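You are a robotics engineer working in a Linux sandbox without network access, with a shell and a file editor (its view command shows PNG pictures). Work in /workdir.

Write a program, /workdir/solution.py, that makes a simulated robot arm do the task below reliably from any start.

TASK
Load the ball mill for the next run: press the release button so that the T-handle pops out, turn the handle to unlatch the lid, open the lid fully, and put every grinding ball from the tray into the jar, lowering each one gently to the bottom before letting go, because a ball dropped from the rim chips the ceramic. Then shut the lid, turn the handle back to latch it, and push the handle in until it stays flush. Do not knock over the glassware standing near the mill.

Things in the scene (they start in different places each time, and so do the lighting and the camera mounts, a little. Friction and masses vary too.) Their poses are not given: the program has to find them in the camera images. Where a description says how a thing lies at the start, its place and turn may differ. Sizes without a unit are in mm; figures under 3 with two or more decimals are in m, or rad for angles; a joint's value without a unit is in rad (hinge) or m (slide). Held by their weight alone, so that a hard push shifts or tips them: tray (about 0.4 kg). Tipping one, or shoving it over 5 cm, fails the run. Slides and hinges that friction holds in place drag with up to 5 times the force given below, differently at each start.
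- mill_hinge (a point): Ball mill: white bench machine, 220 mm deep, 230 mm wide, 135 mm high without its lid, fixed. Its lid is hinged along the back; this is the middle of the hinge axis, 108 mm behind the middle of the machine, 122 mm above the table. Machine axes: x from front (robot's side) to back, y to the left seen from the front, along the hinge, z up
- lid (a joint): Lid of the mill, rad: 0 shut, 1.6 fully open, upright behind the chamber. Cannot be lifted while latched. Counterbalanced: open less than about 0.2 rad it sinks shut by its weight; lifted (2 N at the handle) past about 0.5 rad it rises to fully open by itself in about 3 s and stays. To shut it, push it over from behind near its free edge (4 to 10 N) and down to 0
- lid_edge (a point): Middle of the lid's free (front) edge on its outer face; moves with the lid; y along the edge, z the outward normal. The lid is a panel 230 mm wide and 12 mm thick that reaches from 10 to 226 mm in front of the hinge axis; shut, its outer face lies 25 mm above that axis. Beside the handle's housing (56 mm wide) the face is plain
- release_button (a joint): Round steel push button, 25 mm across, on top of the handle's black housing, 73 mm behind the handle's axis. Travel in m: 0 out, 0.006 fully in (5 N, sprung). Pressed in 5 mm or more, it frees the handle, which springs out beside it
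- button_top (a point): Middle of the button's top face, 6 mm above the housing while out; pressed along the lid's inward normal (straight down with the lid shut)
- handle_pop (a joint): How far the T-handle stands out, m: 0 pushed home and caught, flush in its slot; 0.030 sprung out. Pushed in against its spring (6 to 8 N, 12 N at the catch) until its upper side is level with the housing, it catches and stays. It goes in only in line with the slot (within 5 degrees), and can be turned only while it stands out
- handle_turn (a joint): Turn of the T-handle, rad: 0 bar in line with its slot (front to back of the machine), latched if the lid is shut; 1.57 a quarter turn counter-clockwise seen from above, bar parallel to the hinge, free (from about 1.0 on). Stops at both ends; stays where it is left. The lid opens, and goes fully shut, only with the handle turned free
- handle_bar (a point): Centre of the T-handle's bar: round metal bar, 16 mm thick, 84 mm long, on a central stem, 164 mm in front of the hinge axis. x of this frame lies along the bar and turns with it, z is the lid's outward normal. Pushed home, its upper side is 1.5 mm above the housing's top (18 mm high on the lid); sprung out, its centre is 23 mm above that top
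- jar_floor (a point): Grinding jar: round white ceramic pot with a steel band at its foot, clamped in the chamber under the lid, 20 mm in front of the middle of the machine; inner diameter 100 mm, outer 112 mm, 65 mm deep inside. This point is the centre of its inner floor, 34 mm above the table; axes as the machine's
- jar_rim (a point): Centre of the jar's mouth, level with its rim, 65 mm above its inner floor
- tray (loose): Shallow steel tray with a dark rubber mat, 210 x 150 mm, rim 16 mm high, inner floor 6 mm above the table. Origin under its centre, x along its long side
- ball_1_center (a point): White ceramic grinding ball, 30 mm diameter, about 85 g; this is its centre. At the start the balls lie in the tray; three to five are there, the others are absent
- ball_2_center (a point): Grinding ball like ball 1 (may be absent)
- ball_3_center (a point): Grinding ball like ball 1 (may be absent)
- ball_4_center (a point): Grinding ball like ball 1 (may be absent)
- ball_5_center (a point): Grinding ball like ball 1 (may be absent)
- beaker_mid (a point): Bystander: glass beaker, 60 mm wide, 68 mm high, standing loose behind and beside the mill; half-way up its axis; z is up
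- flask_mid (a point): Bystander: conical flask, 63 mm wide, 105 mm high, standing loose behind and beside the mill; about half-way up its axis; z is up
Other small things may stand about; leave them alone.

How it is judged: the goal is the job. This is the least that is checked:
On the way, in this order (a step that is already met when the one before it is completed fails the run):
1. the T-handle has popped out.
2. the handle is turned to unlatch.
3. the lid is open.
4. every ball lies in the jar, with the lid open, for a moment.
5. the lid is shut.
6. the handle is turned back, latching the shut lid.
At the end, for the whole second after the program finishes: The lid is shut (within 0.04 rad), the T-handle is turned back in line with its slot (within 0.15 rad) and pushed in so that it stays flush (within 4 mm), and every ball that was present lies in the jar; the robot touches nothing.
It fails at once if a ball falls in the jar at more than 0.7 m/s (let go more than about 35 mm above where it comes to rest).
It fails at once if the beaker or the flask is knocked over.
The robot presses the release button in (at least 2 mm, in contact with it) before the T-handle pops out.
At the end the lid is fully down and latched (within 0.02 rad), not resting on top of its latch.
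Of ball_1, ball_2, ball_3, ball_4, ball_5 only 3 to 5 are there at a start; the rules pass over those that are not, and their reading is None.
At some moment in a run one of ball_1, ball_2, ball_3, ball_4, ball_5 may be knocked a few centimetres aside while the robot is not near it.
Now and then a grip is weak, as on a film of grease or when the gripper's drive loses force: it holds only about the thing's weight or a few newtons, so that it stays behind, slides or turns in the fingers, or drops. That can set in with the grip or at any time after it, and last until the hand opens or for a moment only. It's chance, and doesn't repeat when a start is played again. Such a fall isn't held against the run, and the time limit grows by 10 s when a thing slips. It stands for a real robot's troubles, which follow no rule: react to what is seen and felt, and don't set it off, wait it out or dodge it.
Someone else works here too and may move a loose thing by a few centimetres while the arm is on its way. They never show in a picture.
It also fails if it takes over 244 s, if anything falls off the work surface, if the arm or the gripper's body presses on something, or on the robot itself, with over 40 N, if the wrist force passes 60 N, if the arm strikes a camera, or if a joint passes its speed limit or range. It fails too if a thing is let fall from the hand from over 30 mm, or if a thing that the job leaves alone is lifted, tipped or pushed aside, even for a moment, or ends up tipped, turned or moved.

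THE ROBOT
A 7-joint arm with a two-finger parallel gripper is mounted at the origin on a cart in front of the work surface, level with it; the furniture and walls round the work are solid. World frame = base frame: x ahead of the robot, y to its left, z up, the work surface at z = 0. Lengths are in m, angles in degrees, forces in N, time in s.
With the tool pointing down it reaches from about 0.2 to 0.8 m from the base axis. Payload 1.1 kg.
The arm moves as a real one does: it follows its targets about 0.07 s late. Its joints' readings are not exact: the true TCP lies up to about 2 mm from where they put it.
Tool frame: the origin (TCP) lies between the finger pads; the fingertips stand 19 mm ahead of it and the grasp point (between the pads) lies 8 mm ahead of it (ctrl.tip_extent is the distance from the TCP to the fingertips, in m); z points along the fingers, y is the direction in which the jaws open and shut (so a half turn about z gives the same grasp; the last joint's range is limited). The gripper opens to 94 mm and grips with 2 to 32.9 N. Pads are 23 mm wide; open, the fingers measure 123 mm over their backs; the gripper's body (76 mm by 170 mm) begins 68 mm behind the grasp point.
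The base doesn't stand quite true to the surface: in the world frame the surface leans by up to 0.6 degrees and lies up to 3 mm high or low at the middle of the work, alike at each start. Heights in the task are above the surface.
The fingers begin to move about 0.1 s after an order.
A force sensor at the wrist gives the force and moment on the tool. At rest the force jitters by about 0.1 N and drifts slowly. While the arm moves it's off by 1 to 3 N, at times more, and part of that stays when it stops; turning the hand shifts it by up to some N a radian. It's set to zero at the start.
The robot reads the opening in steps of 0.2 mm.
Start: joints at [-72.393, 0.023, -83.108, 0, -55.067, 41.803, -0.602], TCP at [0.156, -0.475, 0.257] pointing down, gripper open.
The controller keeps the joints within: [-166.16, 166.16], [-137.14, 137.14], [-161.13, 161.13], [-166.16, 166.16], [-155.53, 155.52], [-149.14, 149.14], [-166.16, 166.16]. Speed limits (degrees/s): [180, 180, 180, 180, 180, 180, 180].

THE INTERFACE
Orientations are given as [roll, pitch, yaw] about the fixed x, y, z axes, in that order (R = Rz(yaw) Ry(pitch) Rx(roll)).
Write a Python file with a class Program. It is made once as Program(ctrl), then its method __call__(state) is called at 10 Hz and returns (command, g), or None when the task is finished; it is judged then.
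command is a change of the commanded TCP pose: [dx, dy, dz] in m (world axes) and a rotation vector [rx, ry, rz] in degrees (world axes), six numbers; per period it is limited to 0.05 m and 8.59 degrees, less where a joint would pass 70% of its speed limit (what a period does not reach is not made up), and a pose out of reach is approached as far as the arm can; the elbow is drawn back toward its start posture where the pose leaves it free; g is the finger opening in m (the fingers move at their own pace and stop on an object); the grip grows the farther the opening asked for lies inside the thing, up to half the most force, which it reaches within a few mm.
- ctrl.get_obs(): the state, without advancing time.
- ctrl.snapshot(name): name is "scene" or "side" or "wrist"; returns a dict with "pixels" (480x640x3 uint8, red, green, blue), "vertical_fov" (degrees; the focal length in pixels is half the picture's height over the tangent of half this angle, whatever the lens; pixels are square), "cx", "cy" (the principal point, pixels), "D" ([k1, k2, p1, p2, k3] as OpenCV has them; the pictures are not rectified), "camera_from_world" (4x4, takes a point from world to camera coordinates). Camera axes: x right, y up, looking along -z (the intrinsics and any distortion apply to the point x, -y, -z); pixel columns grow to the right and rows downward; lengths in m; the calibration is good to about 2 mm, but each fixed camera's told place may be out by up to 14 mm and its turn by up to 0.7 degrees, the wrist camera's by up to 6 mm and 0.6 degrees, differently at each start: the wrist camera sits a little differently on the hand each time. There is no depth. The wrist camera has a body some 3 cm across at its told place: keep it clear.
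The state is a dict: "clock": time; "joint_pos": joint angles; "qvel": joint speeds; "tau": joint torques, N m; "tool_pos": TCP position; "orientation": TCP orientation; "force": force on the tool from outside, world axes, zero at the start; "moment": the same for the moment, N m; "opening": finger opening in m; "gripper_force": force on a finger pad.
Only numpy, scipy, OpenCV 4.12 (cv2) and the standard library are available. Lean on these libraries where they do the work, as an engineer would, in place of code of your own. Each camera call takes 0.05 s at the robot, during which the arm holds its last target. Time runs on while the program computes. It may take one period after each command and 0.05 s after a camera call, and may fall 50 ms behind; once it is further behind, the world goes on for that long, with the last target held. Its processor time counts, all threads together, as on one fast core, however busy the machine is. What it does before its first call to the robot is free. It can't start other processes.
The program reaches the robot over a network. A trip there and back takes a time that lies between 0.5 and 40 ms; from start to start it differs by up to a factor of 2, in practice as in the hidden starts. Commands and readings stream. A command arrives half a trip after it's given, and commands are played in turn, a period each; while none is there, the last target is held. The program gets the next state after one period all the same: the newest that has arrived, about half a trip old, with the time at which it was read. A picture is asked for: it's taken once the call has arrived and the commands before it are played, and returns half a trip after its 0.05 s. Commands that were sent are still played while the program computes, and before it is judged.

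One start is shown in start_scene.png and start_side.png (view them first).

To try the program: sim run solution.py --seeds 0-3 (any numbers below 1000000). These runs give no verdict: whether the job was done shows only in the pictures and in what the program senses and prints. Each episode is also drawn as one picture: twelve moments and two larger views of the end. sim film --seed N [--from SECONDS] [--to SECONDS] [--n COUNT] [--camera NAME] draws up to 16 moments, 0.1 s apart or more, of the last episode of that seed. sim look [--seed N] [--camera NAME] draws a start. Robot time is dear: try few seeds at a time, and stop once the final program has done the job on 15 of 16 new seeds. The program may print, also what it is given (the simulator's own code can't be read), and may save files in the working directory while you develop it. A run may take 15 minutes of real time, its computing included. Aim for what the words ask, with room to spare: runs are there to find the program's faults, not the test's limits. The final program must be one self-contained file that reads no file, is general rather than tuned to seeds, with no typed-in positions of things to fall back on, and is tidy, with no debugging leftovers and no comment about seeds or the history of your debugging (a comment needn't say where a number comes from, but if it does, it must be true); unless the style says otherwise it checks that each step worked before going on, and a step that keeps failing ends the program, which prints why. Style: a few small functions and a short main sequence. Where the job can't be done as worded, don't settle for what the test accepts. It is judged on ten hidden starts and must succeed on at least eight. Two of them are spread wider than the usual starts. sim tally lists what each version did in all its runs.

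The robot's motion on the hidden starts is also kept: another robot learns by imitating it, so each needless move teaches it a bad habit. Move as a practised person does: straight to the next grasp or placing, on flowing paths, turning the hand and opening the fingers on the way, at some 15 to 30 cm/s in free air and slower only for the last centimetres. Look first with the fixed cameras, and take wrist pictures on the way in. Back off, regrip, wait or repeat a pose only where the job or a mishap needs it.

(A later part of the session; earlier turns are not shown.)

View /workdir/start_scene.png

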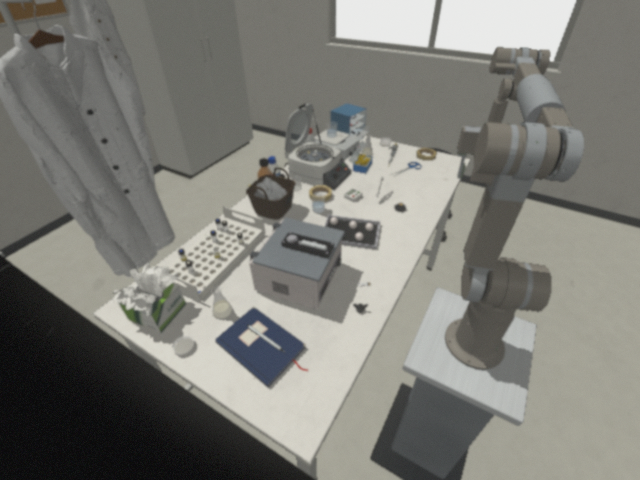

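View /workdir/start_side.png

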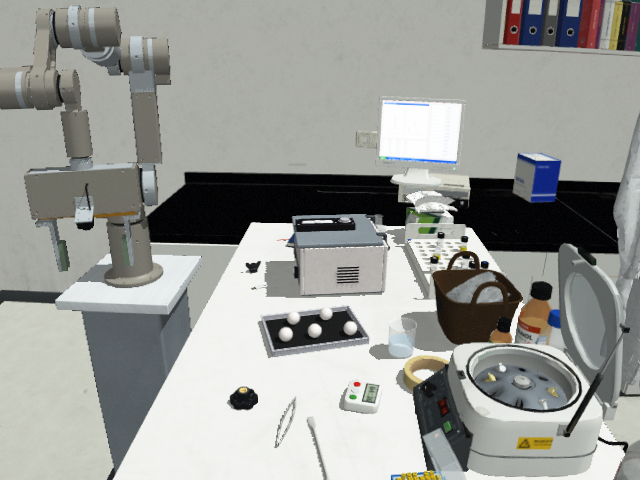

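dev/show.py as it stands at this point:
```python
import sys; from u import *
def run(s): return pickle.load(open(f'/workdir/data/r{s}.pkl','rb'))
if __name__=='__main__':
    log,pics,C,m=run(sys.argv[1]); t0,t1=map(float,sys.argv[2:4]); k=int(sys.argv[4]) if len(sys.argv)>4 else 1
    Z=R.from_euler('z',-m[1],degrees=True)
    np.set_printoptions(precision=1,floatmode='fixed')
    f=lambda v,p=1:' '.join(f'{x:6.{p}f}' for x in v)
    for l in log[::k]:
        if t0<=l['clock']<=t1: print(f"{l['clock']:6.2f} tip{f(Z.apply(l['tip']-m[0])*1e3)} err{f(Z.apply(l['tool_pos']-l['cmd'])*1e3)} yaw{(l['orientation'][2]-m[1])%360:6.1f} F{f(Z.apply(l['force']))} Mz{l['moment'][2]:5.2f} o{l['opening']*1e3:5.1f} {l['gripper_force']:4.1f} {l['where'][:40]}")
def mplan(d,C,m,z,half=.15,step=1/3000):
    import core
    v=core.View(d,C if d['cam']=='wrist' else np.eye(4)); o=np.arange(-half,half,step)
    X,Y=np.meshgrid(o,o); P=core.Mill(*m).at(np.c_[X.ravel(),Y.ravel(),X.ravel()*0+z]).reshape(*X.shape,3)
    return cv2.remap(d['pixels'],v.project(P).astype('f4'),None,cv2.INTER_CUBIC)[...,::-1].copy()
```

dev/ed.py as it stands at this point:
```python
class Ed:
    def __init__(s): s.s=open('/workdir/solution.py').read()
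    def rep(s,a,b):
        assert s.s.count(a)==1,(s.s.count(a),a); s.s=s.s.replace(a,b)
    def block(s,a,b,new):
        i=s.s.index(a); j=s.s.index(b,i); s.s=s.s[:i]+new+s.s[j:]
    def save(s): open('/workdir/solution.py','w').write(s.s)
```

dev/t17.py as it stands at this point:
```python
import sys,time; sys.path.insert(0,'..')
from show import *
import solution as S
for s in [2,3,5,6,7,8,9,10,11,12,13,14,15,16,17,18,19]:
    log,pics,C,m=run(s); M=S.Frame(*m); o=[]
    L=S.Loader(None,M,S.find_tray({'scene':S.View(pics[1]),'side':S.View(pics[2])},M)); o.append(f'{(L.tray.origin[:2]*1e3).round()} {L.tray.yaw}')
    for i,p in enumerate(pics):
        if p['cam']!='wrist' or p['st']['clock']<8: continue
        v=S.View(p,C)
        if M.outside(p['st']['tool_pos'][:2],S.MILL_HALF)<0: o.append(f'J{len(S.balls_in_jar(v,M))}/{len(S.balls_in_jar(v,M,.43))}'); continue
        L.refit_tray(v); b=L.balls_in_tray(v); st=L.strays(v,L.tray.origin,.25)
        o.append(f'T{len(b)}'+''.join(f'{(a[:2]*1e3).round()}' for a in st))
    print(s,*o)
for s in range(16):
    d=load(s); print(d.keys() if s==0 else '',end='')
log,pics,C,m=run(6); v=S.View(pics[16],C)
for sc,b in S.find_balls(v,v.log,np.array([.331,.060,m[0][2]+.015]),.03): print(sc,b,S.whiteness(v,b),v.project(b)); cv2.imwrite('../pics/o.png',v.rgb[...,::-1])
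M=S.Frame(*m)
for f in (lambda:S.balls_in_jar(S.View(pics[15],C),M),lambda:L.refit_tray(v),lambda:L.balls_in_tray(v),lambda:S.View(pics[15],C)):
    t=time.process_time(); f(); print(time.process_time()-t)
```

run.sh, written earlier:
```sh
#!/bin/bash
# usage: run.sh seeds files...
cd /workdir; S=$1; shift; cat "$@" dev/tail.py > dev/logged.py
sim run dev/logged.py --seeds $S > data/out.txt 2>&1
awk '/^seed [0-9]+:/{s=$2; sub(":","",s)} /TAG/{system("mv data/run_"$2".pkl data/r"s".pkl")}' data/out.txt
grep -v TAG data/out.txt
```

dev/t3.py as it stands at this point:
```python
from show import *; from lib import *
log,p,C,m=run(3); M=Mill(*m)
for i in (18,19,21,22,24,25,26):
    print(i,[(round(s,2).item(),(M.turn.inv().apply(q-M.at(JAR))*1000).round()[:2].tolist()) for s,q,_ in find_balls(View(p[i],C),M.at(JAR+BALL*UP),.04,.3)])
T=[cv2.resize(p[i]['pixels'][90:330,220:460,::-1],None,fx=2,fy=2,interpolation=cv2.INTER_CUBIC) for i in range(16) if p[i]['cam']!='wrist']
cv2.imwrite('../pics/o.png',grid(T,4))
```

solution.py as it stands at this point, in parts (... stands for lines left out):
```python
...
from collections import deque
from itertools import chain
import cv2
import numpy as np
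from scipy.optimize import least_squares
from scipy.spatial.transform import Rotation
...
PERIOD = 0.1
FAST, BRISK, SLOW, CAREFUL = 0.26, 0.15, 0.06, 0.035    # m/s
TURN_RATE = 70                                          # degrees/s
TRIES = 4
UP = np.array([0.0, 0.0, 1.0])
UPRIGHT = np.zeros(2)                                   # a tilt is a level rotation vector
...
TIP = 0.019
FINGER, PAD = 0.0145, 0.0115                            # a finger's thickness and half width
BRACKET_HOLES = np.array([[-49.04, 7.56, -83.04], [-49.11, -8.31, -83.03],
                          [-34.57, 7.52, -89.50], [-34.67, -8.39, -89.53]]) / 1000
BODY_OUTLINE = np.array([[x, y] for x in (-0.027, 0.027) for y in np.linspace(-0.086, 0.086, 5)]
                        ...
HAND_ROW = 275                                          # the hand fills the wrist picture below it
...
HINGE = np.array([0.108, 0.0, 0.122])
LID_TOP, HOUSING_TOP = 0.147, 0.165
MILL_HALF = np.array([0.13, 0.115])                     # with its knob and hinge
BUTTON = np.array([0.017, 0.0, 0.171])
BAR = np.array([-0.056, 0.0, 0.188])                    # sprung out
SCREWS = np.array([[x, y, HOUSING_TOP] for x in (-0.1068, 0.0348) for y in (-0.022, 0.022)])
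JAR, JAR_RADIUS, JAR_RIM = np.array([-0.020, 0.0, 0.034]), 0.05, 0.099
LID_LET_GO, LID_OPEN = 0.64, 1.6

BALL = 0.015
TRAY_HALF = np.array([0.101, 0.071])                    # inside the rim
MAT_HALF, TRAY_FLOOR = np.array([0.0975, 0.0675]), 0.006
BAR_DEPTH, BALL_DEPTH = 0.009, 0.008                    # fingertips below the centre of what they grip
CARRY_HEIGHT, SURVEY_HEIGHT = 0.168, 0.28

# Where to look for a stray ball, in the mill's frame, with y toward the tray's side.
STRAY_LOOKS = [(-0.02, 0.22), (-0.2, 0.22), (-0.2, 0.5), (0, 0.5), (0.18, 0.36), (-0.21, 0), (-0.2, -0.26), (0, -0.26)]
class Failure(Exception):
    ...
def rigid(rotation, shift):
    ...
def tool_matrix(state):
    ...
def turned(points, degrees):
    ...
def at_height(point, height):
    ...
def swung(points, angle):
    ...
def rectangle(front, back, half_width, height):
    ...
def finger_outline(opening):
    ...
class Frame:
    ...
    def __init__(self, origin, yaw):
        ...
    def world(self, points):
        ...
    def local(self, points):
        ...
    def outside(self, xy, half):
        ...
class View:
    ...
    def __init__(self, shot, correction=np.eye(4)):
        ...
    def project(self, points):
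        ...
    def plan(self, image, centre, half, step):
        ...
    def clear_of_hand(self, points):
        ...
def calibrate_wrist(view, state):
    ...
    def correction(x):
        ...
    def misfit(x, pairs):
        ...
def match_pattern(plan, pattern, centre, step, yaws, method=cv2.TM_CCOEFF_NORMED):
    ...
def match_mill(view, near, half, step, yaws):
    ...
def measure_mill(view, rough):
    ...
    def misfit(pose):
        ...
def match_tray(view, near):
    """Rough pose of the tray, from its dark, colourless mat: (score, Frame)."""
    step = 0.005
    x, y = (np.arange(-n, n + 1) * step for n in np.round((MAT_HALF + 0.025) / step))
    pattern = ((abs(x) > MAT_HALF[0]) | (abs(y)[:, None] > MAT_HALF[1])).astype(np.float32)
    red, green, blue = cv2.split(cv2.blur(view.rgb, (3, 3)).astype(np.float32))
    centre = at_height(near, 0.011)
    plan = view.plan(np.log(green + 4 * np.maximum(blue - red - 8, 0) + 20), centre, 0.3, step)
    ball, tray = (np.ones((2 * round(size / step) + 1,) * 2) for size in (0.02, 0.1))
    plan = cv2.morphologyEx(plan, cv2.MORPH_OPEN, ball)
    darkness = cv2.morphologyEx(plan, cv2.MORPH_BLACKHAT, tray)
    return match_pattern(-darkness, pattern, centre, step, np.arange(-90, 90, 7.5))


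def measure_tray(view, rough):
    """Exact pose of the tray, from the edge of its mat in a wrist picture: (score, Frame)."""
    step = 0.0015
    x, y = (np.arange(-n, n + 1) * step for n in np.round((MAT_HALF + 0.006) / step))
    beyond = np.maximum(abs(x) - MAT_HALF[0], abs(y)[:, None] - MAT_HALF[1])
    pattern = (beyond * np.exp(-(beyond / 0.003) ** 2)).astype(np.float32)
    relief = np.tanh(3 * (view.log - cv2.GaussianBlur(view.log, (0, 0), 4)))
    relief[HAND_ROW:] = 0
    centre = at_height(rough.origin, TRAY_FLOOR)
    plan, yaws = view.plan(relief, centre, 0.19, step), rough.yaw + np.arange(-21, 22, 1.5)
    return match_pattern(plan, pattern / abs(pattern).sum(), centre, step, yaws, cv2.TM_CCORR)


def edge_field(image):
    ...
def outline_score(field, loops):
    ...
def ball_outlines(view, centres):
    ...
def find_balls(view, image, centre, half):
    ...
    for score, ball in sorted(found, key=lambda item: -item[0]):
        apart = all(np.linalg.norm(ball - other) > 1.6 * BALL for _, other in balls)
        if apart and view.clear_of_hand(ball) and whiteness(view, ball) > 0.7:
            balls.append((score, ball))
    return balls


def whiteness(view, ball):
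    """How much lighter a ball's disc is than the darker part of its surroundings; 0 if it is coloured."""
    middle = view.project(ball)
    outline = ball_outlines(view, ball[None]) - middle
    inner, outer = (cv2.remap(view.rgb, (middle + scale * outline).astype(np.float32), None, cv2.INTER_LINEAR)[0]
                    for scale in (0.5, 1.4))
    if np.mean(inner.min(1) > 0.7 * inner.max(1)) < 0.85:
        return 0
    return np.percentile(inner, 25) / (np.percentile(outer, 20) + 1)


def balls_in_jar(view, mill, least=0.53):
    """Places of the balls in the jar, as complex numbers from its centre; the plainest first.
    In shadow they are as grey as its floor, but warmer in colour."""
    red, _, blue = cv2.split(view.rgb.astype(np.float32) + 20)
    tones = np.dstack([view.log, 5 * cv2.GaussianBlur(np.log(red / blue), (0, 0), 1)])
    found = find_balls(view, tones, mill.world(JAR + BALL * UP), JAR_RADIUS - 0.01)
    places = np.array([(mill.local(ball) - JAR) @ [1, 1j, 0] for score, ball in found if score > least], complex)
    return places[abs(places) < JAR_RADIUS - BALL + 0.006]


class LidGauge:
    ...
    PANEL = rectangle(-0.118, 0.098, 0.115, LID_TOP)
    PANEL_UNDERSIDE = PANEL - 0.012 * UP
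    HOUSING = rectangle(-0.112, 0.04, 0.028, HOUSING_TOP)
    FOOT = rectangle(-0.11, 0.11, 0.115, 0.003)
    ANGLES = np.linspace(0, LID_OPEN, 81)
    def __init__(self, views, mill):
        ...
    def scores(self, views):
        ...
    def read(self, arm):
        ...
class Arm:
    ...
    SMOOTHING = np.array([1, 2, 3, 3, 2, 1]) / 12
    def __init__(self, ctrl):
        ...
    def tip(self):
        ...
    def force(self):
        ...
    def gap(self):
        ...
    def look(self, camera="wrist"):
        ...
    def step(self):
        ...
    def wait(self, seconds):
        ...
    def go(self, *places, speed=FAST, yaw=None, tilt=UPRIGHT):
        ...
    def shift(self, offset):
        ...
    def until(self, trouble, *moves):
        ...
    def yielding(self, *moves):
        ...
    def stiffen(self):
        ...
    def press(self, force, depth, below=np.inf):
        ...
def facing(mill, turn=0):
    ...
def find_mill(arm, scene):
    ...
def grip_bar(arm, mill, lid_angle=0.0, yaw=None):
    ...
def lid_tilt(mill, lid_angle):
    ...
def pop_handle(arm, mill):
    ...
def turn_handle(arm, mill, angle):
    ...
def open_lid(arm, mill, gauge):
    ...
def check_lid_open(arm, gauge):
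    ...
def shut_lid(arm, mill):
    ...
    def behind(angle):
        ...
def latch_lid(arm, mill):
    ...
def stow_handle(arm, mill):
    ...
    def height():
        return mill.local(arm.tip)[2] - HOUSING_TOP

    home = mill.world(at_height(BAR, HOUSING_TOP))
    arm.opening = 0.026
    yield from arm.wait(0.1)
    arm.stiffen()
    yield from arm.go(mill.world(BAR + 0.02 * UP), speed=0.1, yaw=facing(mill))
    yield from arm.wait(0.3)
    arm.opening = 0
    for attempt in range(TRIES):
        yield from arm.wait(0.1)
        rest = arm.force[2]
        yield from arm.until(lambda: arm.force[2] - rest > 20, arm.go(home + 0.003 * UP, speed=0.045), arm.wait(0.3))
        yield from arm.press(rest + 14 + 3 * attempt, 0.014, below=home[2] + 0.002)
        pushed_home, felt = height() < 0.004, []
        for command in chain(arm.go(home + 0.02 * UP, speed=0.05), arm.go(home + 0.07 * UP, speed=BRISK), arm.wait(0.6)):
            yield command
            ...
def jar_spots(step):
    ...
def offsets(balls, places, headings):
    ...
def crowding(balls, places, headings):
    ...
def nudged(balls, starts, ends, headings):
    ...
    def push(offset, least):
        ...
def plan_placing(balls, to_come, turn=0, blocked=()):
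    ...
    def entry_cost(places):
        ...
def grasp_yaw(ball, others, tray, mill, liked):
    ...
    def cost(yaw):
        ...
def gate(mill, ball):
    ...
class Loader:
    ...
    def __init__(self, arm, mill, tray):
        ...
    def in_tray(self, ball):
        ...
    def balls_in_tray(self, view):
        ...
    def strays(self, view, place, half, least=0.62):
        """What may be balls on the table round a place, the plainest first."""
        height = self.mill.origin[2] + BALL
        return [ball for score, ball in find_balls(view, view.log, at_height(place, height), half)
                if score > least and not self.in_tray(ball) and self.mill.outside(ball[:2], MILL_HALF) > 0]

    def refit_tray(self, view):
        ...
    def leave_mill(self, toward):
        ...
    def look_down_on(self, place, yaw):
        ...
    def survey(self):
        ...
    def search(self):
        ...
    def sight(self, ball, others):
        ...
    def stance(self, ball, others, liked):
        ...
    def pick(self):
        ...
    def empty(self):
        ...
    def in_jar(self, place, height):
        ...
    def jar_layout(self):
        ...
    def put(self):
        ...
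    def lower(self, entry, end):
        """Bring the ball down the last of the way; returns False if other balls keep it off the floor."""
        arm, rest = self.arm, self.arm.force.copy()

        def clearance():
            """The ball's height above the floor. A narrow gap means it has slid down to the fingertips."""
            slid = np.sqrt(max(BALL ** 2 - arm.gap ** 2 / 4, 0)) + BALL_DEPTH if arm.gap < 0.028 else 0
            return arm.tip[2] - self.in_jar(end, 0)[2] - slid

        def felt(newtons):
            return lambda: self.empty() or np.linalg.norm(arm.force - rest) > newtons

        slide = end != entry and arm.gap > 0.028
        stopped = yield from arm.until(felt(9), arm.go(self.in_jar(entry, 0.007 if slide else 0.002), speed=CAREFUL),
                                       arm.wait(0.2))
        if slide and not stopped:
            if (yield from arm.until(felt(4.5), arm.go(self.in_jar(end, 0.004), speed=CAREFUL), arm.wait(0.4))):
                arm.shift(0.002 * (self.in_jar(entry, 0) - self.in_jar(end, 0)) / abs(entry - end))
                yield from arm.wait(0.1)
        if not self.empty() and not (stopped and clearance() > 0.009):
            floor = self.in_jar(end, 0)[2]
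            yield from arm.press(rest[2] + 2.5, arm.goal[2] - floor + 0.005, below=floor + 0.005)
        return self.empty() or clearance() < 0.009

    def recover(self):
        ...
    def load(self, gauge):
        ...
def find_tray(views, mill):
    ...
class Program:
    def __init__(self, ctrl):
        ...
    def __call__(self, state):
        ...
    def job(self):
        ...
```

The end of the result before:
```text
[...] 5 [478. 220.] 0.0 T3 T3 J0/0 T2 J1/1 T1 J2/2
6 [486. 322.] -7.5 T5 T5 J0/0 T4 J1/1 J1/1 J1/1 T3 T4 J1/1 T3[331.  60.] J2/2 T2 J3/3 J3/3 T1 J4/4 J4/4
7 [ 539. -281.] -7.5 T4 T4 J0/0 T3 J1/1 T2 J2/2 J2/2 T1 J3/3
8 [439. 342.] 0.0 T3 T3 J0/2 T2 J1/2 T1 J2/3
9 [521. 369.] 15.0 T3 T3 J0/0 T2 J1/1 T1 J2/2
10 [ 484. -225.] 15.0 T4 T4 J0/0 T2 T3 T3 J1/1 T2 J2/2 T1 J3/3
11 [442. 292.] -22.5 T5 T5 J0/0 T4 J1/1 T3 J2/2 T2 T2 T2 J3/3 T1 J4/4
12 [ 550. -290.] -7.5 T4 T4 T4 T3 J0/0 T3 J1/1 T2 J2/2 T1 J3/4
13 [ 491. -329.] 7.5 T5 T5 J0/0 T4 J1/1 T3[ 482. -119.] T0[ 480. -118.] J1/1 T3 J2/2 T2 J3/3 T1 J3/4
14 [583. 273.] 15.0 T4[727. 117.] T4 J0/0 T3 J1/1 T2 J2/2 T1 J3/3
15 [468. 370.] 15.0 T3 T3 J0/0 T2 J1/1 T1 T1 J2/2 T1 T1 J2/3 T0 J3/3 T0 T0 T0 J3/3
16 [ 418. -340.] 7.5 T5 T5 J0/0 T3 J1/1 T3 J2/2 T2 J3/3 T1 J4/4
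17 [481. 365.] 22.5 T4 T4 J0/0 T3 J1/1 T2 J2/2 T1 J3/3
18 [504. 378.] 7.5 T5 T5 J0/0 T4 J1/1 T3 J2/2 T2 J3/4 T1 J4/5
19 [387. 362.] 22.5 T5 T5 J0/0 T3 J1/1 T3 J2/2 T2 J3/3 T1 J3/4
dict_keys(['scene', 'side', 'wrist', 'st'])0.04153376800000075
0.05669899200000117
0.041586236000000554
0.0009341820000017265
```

```bash
cd /workdir/dev; cat > t20.py <<'E'
import sys,time; sys.path.insert(0,'..')
from show import *
import solution as S
W=S.whiteness; S.whiteness=lambda v,b:1; T=[]
for s in [2,3,5,6,7,8,9,10,11,12,13,14,15,16,17,18,19]:
    log,pics,C,m=run(s); M=S.Frame(*m); L=S.Loader(None,M,S.find_tray({'scene':S.View(pics[1]),'side':S.View(pics[2])},M))
    for i,p in enumerate(pics):
        if p['cam']!='wrist' or p['st']['clock']<8: continue
        v=S.View(p,C)
        if M.outside(p['st']['tool_pos'][:2],S.MILL_HALF)>0: L.refit_tray(v)
        for sc,b in S.find_balls(v,v.log,np.r_[v.eye[:2],M.origin[2]+.015],.25):
            if sc>.58 and not L.in_tray(b) and M.outside(b[:2],S.MILL_HALF)>0 and W(v,b)>.3:
                c=v.project(b); o=S.ball_outlines(v,b[None]); g=lambda f: cv2.remap(v.gray,(c+f*(o-c)).astype('f4'),None,1)[0]
                t=np.vstack([cv2.resize(cv2.getRectSubPix(v.rgb,(70,70),tuple(c)),(140,140))[...,::-1],np.zeros((44,140,3),'u1')])
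                for k,x in enumerate([f"{s}/{i} f{sc:.2f}",f"w{W(v,b):.2f} r{np.median(g(.5))/np.median(g(1.4)):.2f}",f"a{np.median(g(.5))/np.percentile(v.gray[::8,::8],90):.2f}"]): cv2.putText(t,x,(1,152+14*k),0,.42,(0,255,255),1)
                T.append((W(v,b),t))
T.sort(key=lambda a:-a[0]); cv2.imwrite('../pics/o.png',grid([t for _,t in T][:60],12))
E
python3 t20.py
```

View /workdir/pics/o.png

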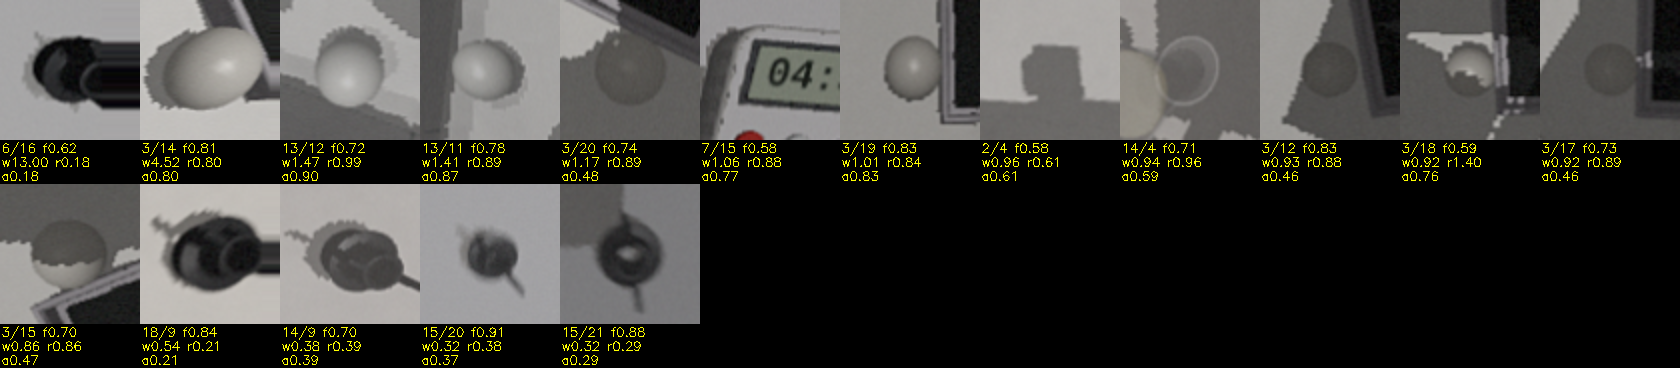

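```bash
cd /workdir/dev; cat > e29.py <<'E'
from ed import *
e=Ed()
e.block('def whiteness(view','def balls_in_jar','''def whiteness(view, ball, percentile=20):
    """How much lighter a ball's disc is than this percentile of its surroundings; 0 if it is coloured."""
    middle = view.project(ball)
    outline = ball_outlines(view, ball[None]) - middle
    inner, outer = (cv2.remap(view.rgb, (middle + scale * outline).astype(np.float32), None, cv2.INTER_LINEAR,
                              borderMode=cv2.BORDER_REPLICATE)[0] for scale in (0.5, 1.4))
    if np.mean(inner.min(1) > 0.7 * inner.max(1)) < 0.85:
        return 0
    return np.percentile(inner, 25) / (np.percentile(outer, percentile) + 1)


''')
e.rep('''                if score > least and not self.in_tray(ball) and self.mill.outside(ball[:2], MILL_HALF) > 0]''','''                if score > least and whiteness(view, ball, 50) > 0.6
                and not self.in_tray(ball) and self.mill.outside(ball[:2], MILL_HALF) > 0]''')
e.save()
E
python3 e29.py; python3 t17.py | head -17; cd ..; dev/run.sh 15,17,18,20,21 solution.py | grep -v -e plan_placing; sim tally | tail -2
```

```text
2 [ 527. -244.] -7.5 T5 T5 J0/0 T4 J1/1 T3 J2/2 T2 J3/3 T1 J4/4
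3 [ 580. -291.] 7.5 T5 T5 J0/0 T4 J1/2 T3 T2[ 485. -183.] T2 J3/3 T1[ 482. -189.] J3/3 T1[ 482. -186.] T0 T0[ 481. -185.] T0[ 485. -186.] J4/4
5 [478. 220.] 0.0 T3 T3 J0/0 T2 J1/1 T1 J2/2
6 [486. 322.] -7.5 T5 T5 J0/0 T4 J1/1 J1/1 J1/1 T3 T4 J1/1 T3 J2/2 T2 J3/3 J3/3 T1 J4/4 J4/4
7 [ 539. -281.] -7.5 T4 T4 J0/0 T3 J1/1 T2 J2/2 J2/2 T1 J3/3
8 [439. 342.] 0.0 T3 T3 J0/2 T2 J1/2 T1 J2/3
9 [521. 369.] 15.0 T3 T3 J0/0 T2 J1/1 T1 J2/2
10 [ 484. -225.] 15.0 T4 T4 J0/0 T3 T3 T3 J1/1 T2 J2/2 T1 J3/3
11 [442. 292.] -22.5 T5 T5 J0/0 T4 J1/1 T3 J2/2 T2 T2 T2 J3/3 T1 J4/4
12 [ 550. -290.] -7.5 T4 T4 T4 T3 J0/0 T3 J1/1 T2 J2/2 T1 J3/4
13 [ 491. -329.] 7.5 T5 T5 J0/0 T4 J1/1 T3[ 482. -119.] T0[ 480. -118.] J1/1 T3 J2/2 T2 J3/3 T1 J3/4
14 [583. 273.] 15.0 T4[727. 117.] T4 J0/0 T3 J1/1 T2 J2/2 T1 J3/3
15 [468. 370.] 15.0 T3 T3 J0/0 T2 J1/1 T1 T1 J2/2 T1 T1 J2/3 T0 J3/3 T0 T0 T0 J3/3
16 [ 418. -340.] 7.5 T5 T5 J0/0 T3 J1/1 T3 J2/2 T2 J3/3 T1 J4/4
17 [481. 365.] 22.5 T4 T4 J0/0 T3 J1/1 T2 J2/2 T1 J3/3
18 [504. 378.] 7.5 T5 T5 J0/0 T4 J1/1 T3 J2/2 T2 J3/4 T1 J4/5
19 [387. 362.] 22.5 T5 T5 J0/0 T3 J1/1 T3 J2/2 T2 J3/3 T1 J3/4
seed 15: ran (53.22 s, 0.25 s of it while the program computed)
  peaks (forces smoothed over 0.04 s; joint_speed as a share of its limit): {'wrist_N': 20.2, 'joint_speed': 0.42}; upsets: ['ball_4 knocked at 30.6 s']
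  printed:
    2.5 measure_mill ([606, -64, -1], np.float64(-13.1))
    4.8   press [17.4, -0.1, 163.6] [-4.   0.6 13.3]
    12.6 refit_tray (0.38, [475, 370, 6], 18.0)
    12.6 balls_in_tray [[506, 410], [440, 393], [415, 316]]
    13.4 refit_tray (0.25, [479, 368, 6], 18.0)
    13.4 balls_in_tray [[506, 407], [418, 315], [441, 390]]
    15.0 read 1.56
    19.0   press [-2.0, -6.2, 42.2] [-1.6 -0.6  6.2]
    21.9 refit_tray (0.22, [479, 372, 6], 18.0)
    21.9 balls_in_tray [[442, 395], [508, 413]]
    29.2   press [-12.7, 12.2, 42.9] [-2.3 -0.6  4.6]
    32.1 refit_tray (0.17, [479, 374, 6], 16.5)
    32.1 balls_in_tray [[571, 341]]
    38.0   press [-41.5, -7.2, 44.1] [-2.5 -3.  12.9]
    44.1   press [-77.7, -66.5, 146.8] [-1.9  0.2  6.9]
    50.4   press [-55.3, -0.4, 163.7] [-5.  -2.3 16.6]
    {'find_mill': 3, 'pop_handle': 16, 'turn_handle': 13, 'open_lid': 8, 'load/survey': 3, 'load/pick': 4, 'load/put': 15, 'load/go': 7, 'shut_lid': 9, 'latch_lid': 11, 'stow_handle': 20, '': 1}
seed 17: ran (59.41 s, 0.42 s of it while the program computed)
  peaks (forces smoothed over 0.04 s; joint_speed as a share of its limit): {'wrist_N': 19.52, 'joint_speed': 0.4}; upsets: ['ball_4 knocked at 37.9 s']
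  printed:
    2.5 measure_mill ([552, -37, -1], np.float64(-3.7))
    4.6   press [17.3, -0.3, 164.3] [-3.  -0.1 11.8]
    12.2 refit_tray (0.52, [472, 355, 6], 22.5)
    12.2 balls_in_tray [[425, 291], [491, 325], [499, 399], [545, 352]]
    13.1 refit_tray (0.46, [472, 355, 6], 22.5)
    13.1 balls_in_tray [[425, 292], [499, 399], [491, 326], [545, 352]]
    14.8 read 1.6
    18.7   press [-3.0, -17.4, 42.7] [-1.8 -0.4 10.4]
    21.2 refit_tray (0.27, [472, 355, 6], 22.5)
    21.2 balls_in_tray [[545, 352], [490, 326], [499, 398]]
    26.6   press [-41.6, 5.1, 44.7] [-3.2 -2.4 18. ]
    29.2 refit_tray (0.33, [473, 355, 6], 22.5)
    29.2 balls_in_tray [[546, 352], [499, 399]]
    36.2   press [-18.2, -2.8, 44.2] [-0.7 -0.2  2.1]
    38.8 refit_tray (0.21, [472, 355, 6], 21.0)
    38.8 balls_in_tray [[545, 352]]
    44.5   press [0.7, 8.8, 43.9] [-2.4  0.4 14.7]
    50.5   press [-77.9, -67.5, 147.5] [-1.8  0.1  8.8]
    56.7   press [-55.9, -0.2, 164.8] [-4.4 -0.  16.1]
    {'find_mill': 3, 'pop_handle': 12, 'turn_handle': 6, 'open_lid': 9, 'load/survey': 4, 'load/pick': 3, 'load/put': 20, 'load/go': 2, 'shut_lid': 8, 'latch_lid': 11, 'stow_handle': 19, '': 0}
seed 18: ran (65.9 s, 0.12 s of it while the program computed)
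  peaks (forces smoothed over 0.04 s; joint_speed as a share of its limit): {'wrist_N': 19.69, 'joint_speed': 0.44}; upsets: ['ball_3 knocked at 7.0 s']
  printed:
    2.7 measure_mill ([589, 29, -1], np.float64(-12.1))
    4.9   press [17.3, -0.1, 163.8] [-2.8  0.1 11.3]
    12.3 refit_tray (0.48, [504, 372, 6], 7.5)
    12.3 balls_in_tray [[536, 408], [585, 347], [467, 406], [425, 353], [429, 307]]
    13.0 refit_tray (0.31, [506, 372, 6], 7.5)
    13.0 balls_in_tray [[536, 407], [468, 405], [584, 347], [425, 352], [430, 309]]
    14.5 read 1.6
    18.4   press [-3.1, -17.2, 42.2] [-0.2 -0.8  3. ]
    20.7 refit_tray (0.3, [504, 373, 6], 7.5)
    20.7 balls_in_tray [[537, 410], [468, 406], [585, 349], [428, 308]]
    26.0   press [-43.4, -0.7, 42.2] [-0.3 -1.1  1.9]
    28.5 refit_tray (0.42, [508, 377, 6], 7.5)
    28.5 balls_in_tray [[587, 351], [470, 409], [538, 411]]
    33.9   press [-29.7, -10.4, 43.1] [-2.8 -1.5 14. ]
    36.4 refit_tray (0.29, [509, 374, 6], 9.0)
    36.4 balls_in_tray [[587, 349], [538, 409]]
    43.2   press [-15.5, 4.1, 43.9] [0.7 0.2 3.8]
    45.4 refit_tray (0.26, [509, 374, 6], 7.5)
    45.4 balls_in_tray [[588, 348]]
    50.8   press [-2.4, 16.7, 43.4] [-1.5  1.2 13. ]
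    56.8   press [-77.8, -65.1, 146.9] [-1.3 -0.7  7.4]
    63.1   press [-55.8, -0.2, 164.1] [-5.  -0.  16.6]
    {'find_mill': 3, 'pop_handle': 13, 'turn_handle': 11, 'open_lid': 8, 'load/survey': 4, 'load/pick': 6, 'load/put': 14, 'load/go': 7, 'shut_lid': 9, 'latch_lid': 8, 'stow_handle': 20, '': 1}
seed 20: ran (62.21 s, 0.24 s of it while the program computed)
  peaks (forces smoothed over 0.04 s; joint_speed as a share of its limit): {'wrist_N': 19.53, 'joint_speed': 0.44}
  printed:
    2.5 measure_mill ([611, -22, -1], np.float64(0.5))
    4.8   press [17.4, -0.2, 163.8] [-3.6 -0.6 11.8]
    12.6 refit_tray (0.41, [388, 388, 6], 6.0)
    12.6 balls_in_tray [[412, 417], [393, 354], [351, 417], [462, 366]]
    13.5 refit_tray (0.38, [388, 389, 6], 6.0)
    13.5 balls_in_tray [[414, 419], [394, 356], [352, 419], [463, 368]]
    15.1 read 1.58
    19.6   press [-2.8, -17.1, 41.9] [-2.  -0.3  8.1]
    22.4 refit_tray (0.19, [389, 388, 6], 6.0)
    22.4 balls_in_tray [[395, 356], [464, 367], [415, 419]]
    28.0   press [-42.8, 4.1, 42.3] [-1.8 -0.5  6.6]
    30.8 refit_tray (0.29, [388, 386, 6], 6.0)
    30.8 balls_in_tray [[463, 365], [413, 417]]
    38.2   press [-17.2, -2.3, 41.5] [-0.5 -0.4  2.4]
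    40.9 refit_tray (0.22, [389, 388, 6], 6.0)
    40.9 balls_in_tray [[463, 366]]
    46.8   press [0.0, 3.6, 42.6] [-1.8 -0.7  7.2]
    53.1   press [-78.0, -67.7, 147.0] [-1.5 -1.2  6.5]
    59.4   press [-56.0, -0.1, 164.2] [-6.3 -0.9 16.6]
    {'find_mill': 2, 'pop_handle': 13, 'turn_handle': 10, 'open_lid': 9, 'load/survey': 4, 'load/pick': 3, 'load/put': 9, 'load/go': 5, 'shut_lid': 10, 'latch_lid': 7, 'stow_handle': 20, '': 1}
seed 21: ran (58.12 s, 0.35 s of it while the program computed)
  peaks (forces smoothed over 0.04 s; joint_speed as a share of its limit): {'wrist_N': 19.82, 'joint_speed': 0.55}; upsets: ['ball_2 knocked at 36.3 s']
  printed:
    2.4 measure_mill ([547, -36, -2], np.float64(-11.5))
    4.5   press [17.4, -0.1, 165.0] [-2.5  0.5 12.1]
    11.8 refit_tray (0.51, [401, 237, 6], -16.5)
    11.8 balls_in_tray [[392, 208], [440, 264], [378, 276], [459, 186]]
    12.7 refit_tray (0.46, [399, 237, 6], -16.5)
    12.7 balls_in_tray [[440, 266], [392, 210], [378, 277], [459, 187]]
    14.3 read 1.56
    18.0   press [-3.1, -17.1, 42.2] [0.4 0.1 4. ]
    20.2 refit_tray (0.25, [399, 237, 6], -16.5)
    20.2 balls_in_tray [[391, 210], [459, 188], [439, 265]]
    25.4   press [-42.3, 5.7, 41.8] [-2.6 -1.6 11.1]
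    27.5 refit_tray (0.32, [401, 237, 6], -16.5)
    27.5 balls_in_tray [[460, 186], [440, 265]]
    34.3   press [-17.6, -2.6, 42.6] [-1.7  1.5  9.3]
    36.3 refit_tray (0.18, [401, 237, 6], -16.5)
    36.3 balls_in_tray [[458, 187]]
    42.3   press [-3.0, -17.2, 42.4] [-0.9  0.1  7.4]
    49.2   press [-77.7, -66.2, 148.2] [-1.2 -0.9  6.3]
    55.4   press [-55.9, 0.4, 165.3] [-4.5  0.3 17. ]
    {'find_mill': 3, 'pop_handle': 13, 'turn_handle': 7, 'open_lid': 8, 'load/survey': 3, 'load/pick': 3, 'load/put': 14, 'load/go': 4, 'shut_lid': 11, 'latch_lid': 8, 'stow_handle': 20, '': 0}
seed 15 drawn, picture: /workdir/pics/film_45_15.png
seed 17 drawn, picture: /workdir/pics/film_45_17.png
seed 18 drawn, picture: /workdir/pics/film_45_18.png
seed 20 drawn, picture: /workdir/pics/film_45_20.png
seed 21 drawn, picture: /workdir/pics/film_45_21.png
5 run
version 13, dev/logged.py: 5 runs, on seeds 15,17-18,20-21; peak wrist force 20 N, highest fall 8 mm, largest shift of a thing to be left alone 3 mm
The program as it stands hasn't run.
```

```bash
cd /workdir; sed -i 's/0.007 if slide else 0.002/0.007 if slide else 0.004/' solution.py; awk 'length>120{print FILENAME": "FNR}' solution.py; python3 -m pyflakes solution.py 2>&1 | head; for n in $(grep -oE '\b[A-Z][A-Z_]{2,}\b' solution.py | sort -u); do c=$(grep -cw $n solution.py); [ $c -lt 2 ] && echo $n; done; sed -n '/^def grasp_yaw/,$p' solution.py
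```

```text
solution.py: 612
solution.py:776:9: local variable 'arm' is assigned to but never used
BORDER_REPLICATE
MORPH_BLACKHAT
MORPH_CLOSE
MORPH_ELLIPSE
MORPH_OPEN
TM_CCOEFF_NORMED
TM_CCORR
def grasp_yaw(ball, others, tray, mill, liked):
    """The yaw nearest to the liked one that keeps the fingers off the rim and the other balls, and
    the hand's body off the mill and, behind the tray, off the glassware."""
    def cost(yaw):
        fingers = ball[:2] + turned(finger_outline(0.042), yaw)
        body = ball[:2] + turned(BODY_OUTLINE, yaw)
        rooms = [np.linalg.norm(fingers - other[:2], axis=1).min() - BALL for other in others]
        past_rim = tray.outside(fingers, TRAY_HALF)
        rooms.append(-past_rim.max() if tray.outside(ball[:2], TRAY_HALF) < 0 else past_rim.min() - 0.004)
        mill_room = mill.outside(body, MILL_HALF).min()
        rear = body[turned(body - mill.origin[:2], -mill.yaw)[:, 0] > 0]
        overhang = tray.outside(rear, TRAY_HALF).max(initial=0)
        return (max(0.008 - min(rooms), 0) + 2 * max(0.012 - mill_room, 0)
                + 0.1 * max(overhang - 0.035, 0) + 1e-5 * abs(yaw - liked))
    bearing = np.degrees(np.arctan2(ball[1], ball[0]))
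    return min((yaw for yaw in range(80, 281, 5) if abs(180 + bearing - yaw) < 145), key=cost)


def gate(mill, ball):
    """The point, clear of the walls and the open lid, through which the hand passes between a ball and the jar."""
    x, y, _ = mill.local(ball)
    side = 0.165 + np.clip(x + 0.02, 0, 0.06)
    return mill.world([np.clip(x, -0.16, -0.04), np.clip(y, -side, side), CARRY_HEIGHT])


class Loader:
    """Moves the balls to the jar and keeps count of them."""

    def __init__(self, arm, mill, tray):
        self.arm, self.mill, self.tray = arm, mill, tray
        self.waiting, self.total, self.loaded = [], 0, 0
        self.layout, self.turn = np.zeros(0, complex), 0     # the balls in the jar; the hand's next turn there

    def in_tray(self, ball):
        return self.tray.outside(ball[:2], TRAY_HALF) < 0

    def balls_in_tray(self, view):
        """The balls that stand out white from the tray's mat. They are counted toward the total."""
        height = self.mill.origin[2] + TRAY_FLOOR + BALL
        balls = [ball for score, ball in find_balls(view, view.log, at_height(self.tray.origin, height), 0.12)
                 if score > 0.45 and self.in_tray(ball) and whiteness(view, ball) > 1.8]
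        self.total = max(self.total, self.loaded + len(balls))
        return balls

    def strays(self, view, place, half, least=0.62):
        """What may be balls on the table round a place, the plainest first."""
        height = self.mill.origin[2] + BALL
        return [ball for score, ball in find_balls(view, view.log, at_height(place, height), half)
                if score > least and whiteness(view, ball, 50) > 0.6
                and not self.in_tray(ball) and self.mill.outside(ball[:2], MILL_HALF) > 0]

    def refit_tray(self, view):
        score, tray = measure_tray(view, self.tray)
        if score > 0.1:
            self.tray = tray
        return score

    def leave_mill(self, toward):
        """The waypoints, if the hand is over the mill, that take it out past the walls and the lid."""
        if self.mill.outside(self.arm.goal[:2], MILL_HALF) > 0 or self.mill.outside(toward[:2], MILL_HALF) < 0:
            return []
        return [at_height(gate(self.mill, toward), max(self.arm.goal[2] - 0.01, CARRY_HEIGHT))]

    def look_down_on(self, place, yaw):
        post = at_height(place[:2] + turned([0.066, 0], yaw), SURVEY_HEIGHT)
        yield from self.arm.go(*self.leave_mill(post), post, yaw=yaw)
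        yield from self.arm.wait(0.2)
        return self.arm.look()

    def survey(self):
        """Count the balls in one picture of the whole tray. If one is missing, look for it beside the tray."""
        corners = [[*(TRAY_HALF - BALL) * (x, y), 0.01] for x in (-1, 1) for y in (-1, 1)]
        for _ in range(TRIES):
            view = yield from self.look_down_on(self.tray.origin, 180 + np.clip(self.tray.yaw, -45, 45))
            if self.refit_tray(view) > 0.2 and view.clear_of_hand(self.tray.world(corners)).all():
                self.waiting = self.balls_in_tray(view)
                if self.loaded + len(self.waiting) < self.total:
                    self.waiting += self.strays(view, self.tray.origin, 0.25)[:1]
                return
        raise Failure("the tray is not seen")

    def search(self):
        """Look for a ball that has gone astray: in the jar, then on the table round the mill."""
        arm, mill = self.arm, self.mill
        view = yield from self.look_down_on(mill.world(JAR), facing(mill))
        self.loaded = max(self.loaded, len(balls_in_jar(view, mill)))
        side = np.sign(mill.local(self.tray.origin)[1])
        for x, y in STRAY_LOOKS:
            if self.waiting or self.loaded >= self.total:
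                return
            place = mill.world([x, y * side, 0])
            view = yield from self.look_down_on(place, facing(mill))
            self.waiting = self.strays(view, place, 0.18)[:1]
        if not self.waiting:
            raise Failure("a ball is lost, or lies where it cannot be gripped")

    def sight(self, ball, others):
        """Find the ball and the others afresh. If it has been moved far, the nearest one takes its turn."""
        view = self.arm.look()
        if not self.in_tray(ball):
            # Only a thing on the table keeps its place from a new viewpoint; the flask's mouth does not.
            seen = [new for new in self.strays(view, ball, 0.02, 0.45) if np.linalg.norm(new - ball) < BALL]
            return seen and [seen[0], *others]
        self.refit_tray(view)
        seen = sorted(self.balls_in_tray(view), key=lambda new: np.linalg.norm(new - ball))
        unseen = [other for other in others if all(np.linalg.norm(other - new) > BALL for new in seen)]
        return seen and seen + unseen[:self.total - self.loaded - len(seen)]

    def stance(self, ball, others, liked):
        """How to hold the hand for a ball. It leans away from the mill for a stray one by its side wall."""
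        mill = self.mill
        if self.in_tray(ball) or mill.outside(ball[:2], MILL_HALF) > 0.05:
            return dict(yaw=grasp_yaw(ball, others, self.tray, mill, liked), tilt=UPRIGHT)
        across = mill.local(ball)[1]
        if abs(across) < MILL_HALF[1]:
            raise Failure("a stray ball lies too close to the mill to be gripped")
        return dict(yaw=facing(mill, 90 * np.sign(across)), tilt=turned([-25 * np.sign(across), 0], mill.yaw))

    def pick(self):
        """Grip the foremost waiting ball, with a fresh picture on the way in; returns whether it is held."""
        arm = self.arm
        ball, *others = sorted(self.waiting, key=lambda ball: ball[0])
        stance = self.stance(ball, others, facing(self.mill, self.turn))
        above = at_height(ball[:2] + turned([-0.015 if stance["tilt"].any() else 0.02, 0], stance["yaw"]), CARRY_HEIGHT)
        arm.opening = 0.042
        yield from arm.go(*self.leave_mill(ball), above, above - 0.05 * UP, **stance)
        sighted, self.waiting = self.sight(ball, others), []
        if not sighted:
            return False
        ball, *others = sighted
        stance = self.stance(ball, others, stance["yaw"])
        if np.linalg.norm(ball[:2] - above[:2]) > 0.05:
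            yield from arm.go(ball + 0.07 * UP, **stance)
        yield from arm.go(ball + 0.035 * UP, **stance)
        rest = arm.force[2]
        if (yield from arm.until(lambda: arm.force[2] - rest > 5,
                                 arm.go(ball - BALL_DEPTH * UP, speed=0.08, **stance), arm.wait(0.4))):
            arm.shift(0.001 * UP)
        if arm.tip[2] < ball[2] - 0.001:
            arm.opening = 0.016
            yield from arm.wait(0.3)
            if 0.027 < arm.gap < 0.033:
                self.waiting = others
                return True
        arm.opening = 0.042
        yield from arm.go(at_height(arm.goal, CARRY_HEIGHT), **stance)
        return False

    def empty(self):
        return self.arm.gap < 0.018

    def in_jar(self, place, height):
        """Where the fingertips are when the held ball is this high above a place on the jar's floor."""
        return self.mill.world(JAR + [place.real, place.imag, BALL - BALL_DEPTH + height])

    def jar_layout(self):
        """The balls in the jar as the wrist camera shows them, made up from those foreseen if some are missed."""
        seen = balls_in_jar(self.arm.look(), self.mill, 0.43)
        missed = sorted(self.layout, key=lambda place: -abs(seen - place).min(initial=1))
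        return np.r_[seen, missed][:self.loaded]

    def put(self):
        """Carry the held ball to the jar and set it on the floor; returns False if it drops on the way."""
        arm, mill = self.arm, self.mill
        to_come, blocked = self.total - self.loaded - 1, []
        way = [at_height(arm.goal, 0.07), gate(mill, arm.goal[:3])]
        for _ in range(TRIES):
            over_jar = mill.world(at_height(JAR[:2] - turned([0.035, 0], self.turn), CARRY_HEIGHT))
            if (yield from arm.until(self.empty, arm.go(*way, over_jar, yaw=facing(mill, self.turn)), arm.wait(0.2))):
                return False
            entry, end, self.turn, layout = plan_placing(self.jar_layout(), to_come, self.turn, blocked)
            through_mouth = chain(arm.go(self.in_jar(0.5 * entry, 0.08), speed=BRISK, yaw=facing(mill, self.turn)),
                                  arm.go(self.in_jar(0.6 * entry, 0.06), self.in_jar(entry, 0.028), speed=BRISK))
            if (yield from arm.until(self.empty, through_mouth)):
                return mill.local(arm.tip)[2] < JAR_RIM
            if (yield from self.lower(entry, end)):
                arm.opening = 0.034
                yield from arm.wait(0.1)
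                self.layout = layout
                if to_come:
                    self.turn = plan_placing(layout, to_come - 1)[2]
                inward = 0.2 * (mill.world(JAR) - arm.goal[:3])
                yield from arm.go(arm.goal[:3] + at_height(inward, 0.018), speed=SLOW)
                return True
            blocked.append(entry)
            way = [self.in_jar(0.7 * entry, 0.09)]
        raise Failure("there is no room for a ball on the jar's floor")

    def lower(self, entry, end):
        """Bring the ball down the last of the way; returns False if other balls keep it off the floor."""
        arm, rest = self.arm, self.arm.force.copy()

        def clearance():
            """The ball's height above the floor. A narrow gap means it has slid down to the fingertips."""
            slid = np.sqrt(max(BALL ** 2 - arm.gap ** 2 / 4, 0)) + BALL_DEPTH if arm.gap < 0.028 else 0
            return arm.tip[2] - self.in_jar(end, 0)[2] - slid

        def felt(newtons):
            return lambda: self.empty() or np.linalg.norm(arm.force - rest) > newtons

        slide = end != entry and arm.gap > 0.028
        stopped = yield from arm.until(felt(9), arm.go(self.in_jar(entry, 0.007 if slide else 0.004), speed=CAREFUL),
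                                       arm.wait(0.2))
        if slide and not stopped:
            if (yield from arm.until(felt(4.5), arm.go(self.in_jar(end, 0.004), speed=CAREFUL), arm.wait(0.4))):
                arm.shift(0.002 * (self.in_jar(entry, 0) - self.in_jar(end, 0)) / abs(entry - end))
                yield from arm.wait(0.1)
        if not self.empty() and not (stopped and clearance() > 0.009):
            floor = self.in_jar(end, 0)[2]
            yield from arm.press(rest[2] + 2.5, arm.goal[2] - floor + 0.005, below=floor + 0.005)
        return self.empty() or clearance() < 0.009

    def recover(self):
        """After a drop, see whether the ball has ended up in the jar."""
        arm, mill = self.arm, self.mill
        self.waiting = []
        if mill.outside(arm.tip[:2], MILL_HALF) < 0:
            yield from arm.go(at_height(arm.goal, CARRY_HEIGHT), mill.world([-0.06, 0, 0.2]), yaw=facing(mill))
            yield from arm.wait(0.8)
            self.loaded = max(self.loaded, len(balls_in_jar(arm.look(), mill)))

    def load(self, gauge):
        arm = self.arm
        yield from self.survey()
        if not self.total:
            raise Failure("no ball is seen in the tray")
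        self.turn, lid_checked = plan_placing(self.layout, self.total - 1)[2], False
        for _ in range(self.total + 2 * TRIES):
            if self.loaded >= self.total:
                return
            if self.mill.outside(arm.goal[:2], MILL_HALF) < 0:
                yield from arm.go(at_height(arm.goal, max(arm.goal[2], CARRY_HEIGHT)))
            if not self.waiting:
                yield from self.survey()
            if not self.waiting:
                yield from self.search()
            if self.waiting and (yield from self.pick()):
                if not lid_checked:
                    yield from check_lid_open(arm, gauge)
                    lid_checked = True
                if (yield from self.put()):
                    self.loaded += 1
                else:
                    yield from self.recover()
        if self.loaded < self.total:
            raise Failure("the balls cannot all be brought to the jar")


def find_tray(views, mill):
    """Rough pose of the tray. Each side of the mill is searched by the fixed camera on that side."""
    found = []
    for view in views.values():
        side = np.sign(mill.local(view.eye)[1])
        found.append(match_tray(view, mill.world([-0.06, 0.32 * side, 0])))
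    return max(found, key=lambda match: match[0])[1]


# ---------------------------------------------------------------- the job

class Program:
    def __init__(self, ctrl):
        self.ctrl, self.arm = ctrl, None
        self.steps = self.job()

    def __call__(self, state):
        if self.arm:
            self.arm.state = state
        try:
            return next(self.steps, None)
        except Failure as failure:
            print("Stopped:", failure)
            return None

    def job(self):
        arm = self.arm = Arm(self.ctrl)
        views = {name: arm.look(name) for name in ("scene", "side")}
        mill = yield from find_mill(arm, views["scene"])
        yield from pop_handle(arm, mill)
        gauge, tray = LidGauge(views, mill), find_tray(views, mill)
        yield from turn_handle(arm, mill, 90)
        yield from open_lid(arm, mill, gauge)
        yield from Loader(arm, mill, tray).load(gauge)
        yield from shut_lid(arm, mill)
        yield from latch_lid(arm, mill)
        yield from stow_handle(arm, mill)
```

```bash
cd /workdir/dev; cat > e30.py <<'E'
from ed import *
e=Ed()
e.rep('''on the table round the mill."""
        arm, mill = self.arm, self.mill
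''','''on the table round the mill."""
        mill = self.mill
''')
e.rep("finger_outline(0.042)","finger_outline(BALL_OPENING)")
e.rep('''        arm.opening = 0.042
        yield from arm.go(*self''','''        arm.opening = BALL_OPENING
        yield from arm.go(*self''')
e.rep("arm.opening = 0.042","arm.opening = BALL_OPENING")
e.rep("BALL = 0.015\n","BALL, BALL_OPENING = 0.015, 0.042                       # its radius; the fingers' gap on the way to it\n")
e.block('def find_tray(views','# ---------------------------------------------------------------- the job','')
e.rep('def measure_tray(view','''def find_tray(views, mill):
    """Rough pose of the tray. Each side of the mill is searched by the fixed camera on that side."""
    found = []
    for view in views.values():
        side = np.sign(mill.local(view.eye)[1])
        found.append(match_tray(view, mill.world([-0.06, 0.32 * side, 0])))
    return max(found, key=lambda match: match[0])[1]


def measure_tray(view''')
e.rep('''"""Rough pose of the tray, from its dark, colourless mat: (score, Frame)."""''','''"""Best match for the tray's dark, colourless mat round a place: (score, Frame)."""''')
e.rep('''        for command in chain(arm.go(home + 0.02 * UP, speed=0.05), arm.go(home + 0.07 * UP, speed=BRISK), arm.wait(0.6)):
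''','''        lifting = arm.go(home + 0.02 * UP, speed=0.05), arm.go(home + 0.07 * UP, speed=BRISK), arm.wait(0.6)
        for command in chain(*lifting):
''')
e.rep('''    def load(self, gauge):
''','''    def load(self, gauge):
        """Bring every ball to the jar; returns how many there are."""
''')
e.rep('''            if self.loaded >= self.total:
                return
            if self.mill''','''            if self.loaded >= self.total:
                break
            if self.mill''')
e.rep('''cannot all be brought to the jar")
''','''cannot all be brought to the jar")
        return self.loaded
''')
e.rep("yield from Loader(arm, mill, tray).load(gauge)","count = yield from Loader(arm, mill, tray).load(gauge)")
e.rep('''        yield from stow_handle(arm, mill)
''','''        yield from stow_handle(arm, mill)
        print(f"Done: {count} balls in the jar, lid latched, handle pushed home")
''')
e.save()
E
python3 e30.py; cd ..; python3 -m pyflakes solution.py; awk 'length>120{print FNR}' solution.py; wc -l solution.py; sim run solution.py --seeds 100-107; sim tally | tail -1
```

```text
981 solution.py
seed 100: ran (57.84 s, 0.05 s of it while the program computed)
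  peaks (forces smoothed over 0.04 s; joint_speed as a share of its limit): {'wrist_N': 20.57, 'joint_speed': 0.4}; upsets: ['ball_4 knocked at 7.1 s']
  printed:
    Done: 4 balls in the jar, lid latched, handle pushed home
seed 101: ran (59.28 s)
  peaks (forces smoothed over 0.04 s; joint_speed as a share of its limit): {'wrist_N': 17.88, 'joint_speed': 0.5}; upsets: ['ball_2 knocked at 28.4 s']
  printed:
    Done: 4 balls in the jar, lid latched, handle pushed home
seed 102: ran (66.18 s)
  peaks (forces smoothed over 0.04 s; joint_speed as a share of its limit): {'wrist_N': 19.2, 'joint_speed': 0.48}; upsets: ['ball_3 knocked at 9.4 s']
  printed:
    Done: 5 balls in the jar, lid latched, handle pushed home
seed 103: ran (54.58 s)
  peaks (forces smoothed over 0.04 s; joint_speed as a share of its limit): {'wrist_N': 18.7, 'joint_speed': 0.57}; upsets: ['ball_3 knocked at 20.3 s']
  printed:
    Done: 3 balls in the jar, lid latched, handle pushed home
seed 104: ran (52.28 s)
  peaks (forces smoothed over 0.04 s; joint_speed as a share of its limit): {'wrist_N': 20.36, 'joint_speed': 0.54}; upsets: ['ball_1 knocked at 27.9 s']
  printed:
    Done: 3 balls in the jar, lid latched, handle pushed home
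seed 105: ran (50.48 s)
  peaks (forces smoothed over 0.04 s; joint_speed as a share of its limit): {'wrist_N': 17.74, 'joint_speed': 0.4}; upsets: ['ball_4 knocked at 29.2 s']
  printed:
    Done: 3 balls in the jar, lid latched, handle pushed home
seed 106: ran (66.08 s)
  peaks (forces smoothed over 0.04 s; joint_speed as a share of its limit): {'wrist_N': 20.01, 'joint_speed': 0.5}; upsets: ['ball_2 knocked at 39.2 s']
  printed:
    Done: 5 balls in the jar, lid latched, handle pushed home
seed 107: ran (54.28 s)
  peaks (forces smoothed over 0.04 s; joint_speed as a share of its limit): {'wrist_N': 18.86, 'joint_speed': 0.41}; upsets: ['ball_2 knocked at 52.7 s']
  printed:
    Done: 3 balls in the jar, lid latched, handle pushed home
seed 100 drawn, picture: /workdir/pics/film_53_100.png
seed 101 drawn, picture: /workdir/pics/film_53_101.png
seed 102 drawn, picture: /workdir/pics/film_53_102.png
seed 103 drawn, picture: /workdir/pics/film_53_103.png
seed 104 drawn, picture: /workdir/pics/film_53_104.png
seed 105 drawn, picture: /workdir/pics/film_53_105.png
seed 106 drawn, picture: /workdir/pics/film_53_106.png
seed 107 drawn, picture: /workdir/pics/film_53_107.png
8 run
version 14, solution.py as it stands: 8 runs, on seeds 100-107; peak wrist force 21 N, highest fall 26 mm, largest shift of a thing to be left alone 6 mm
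```

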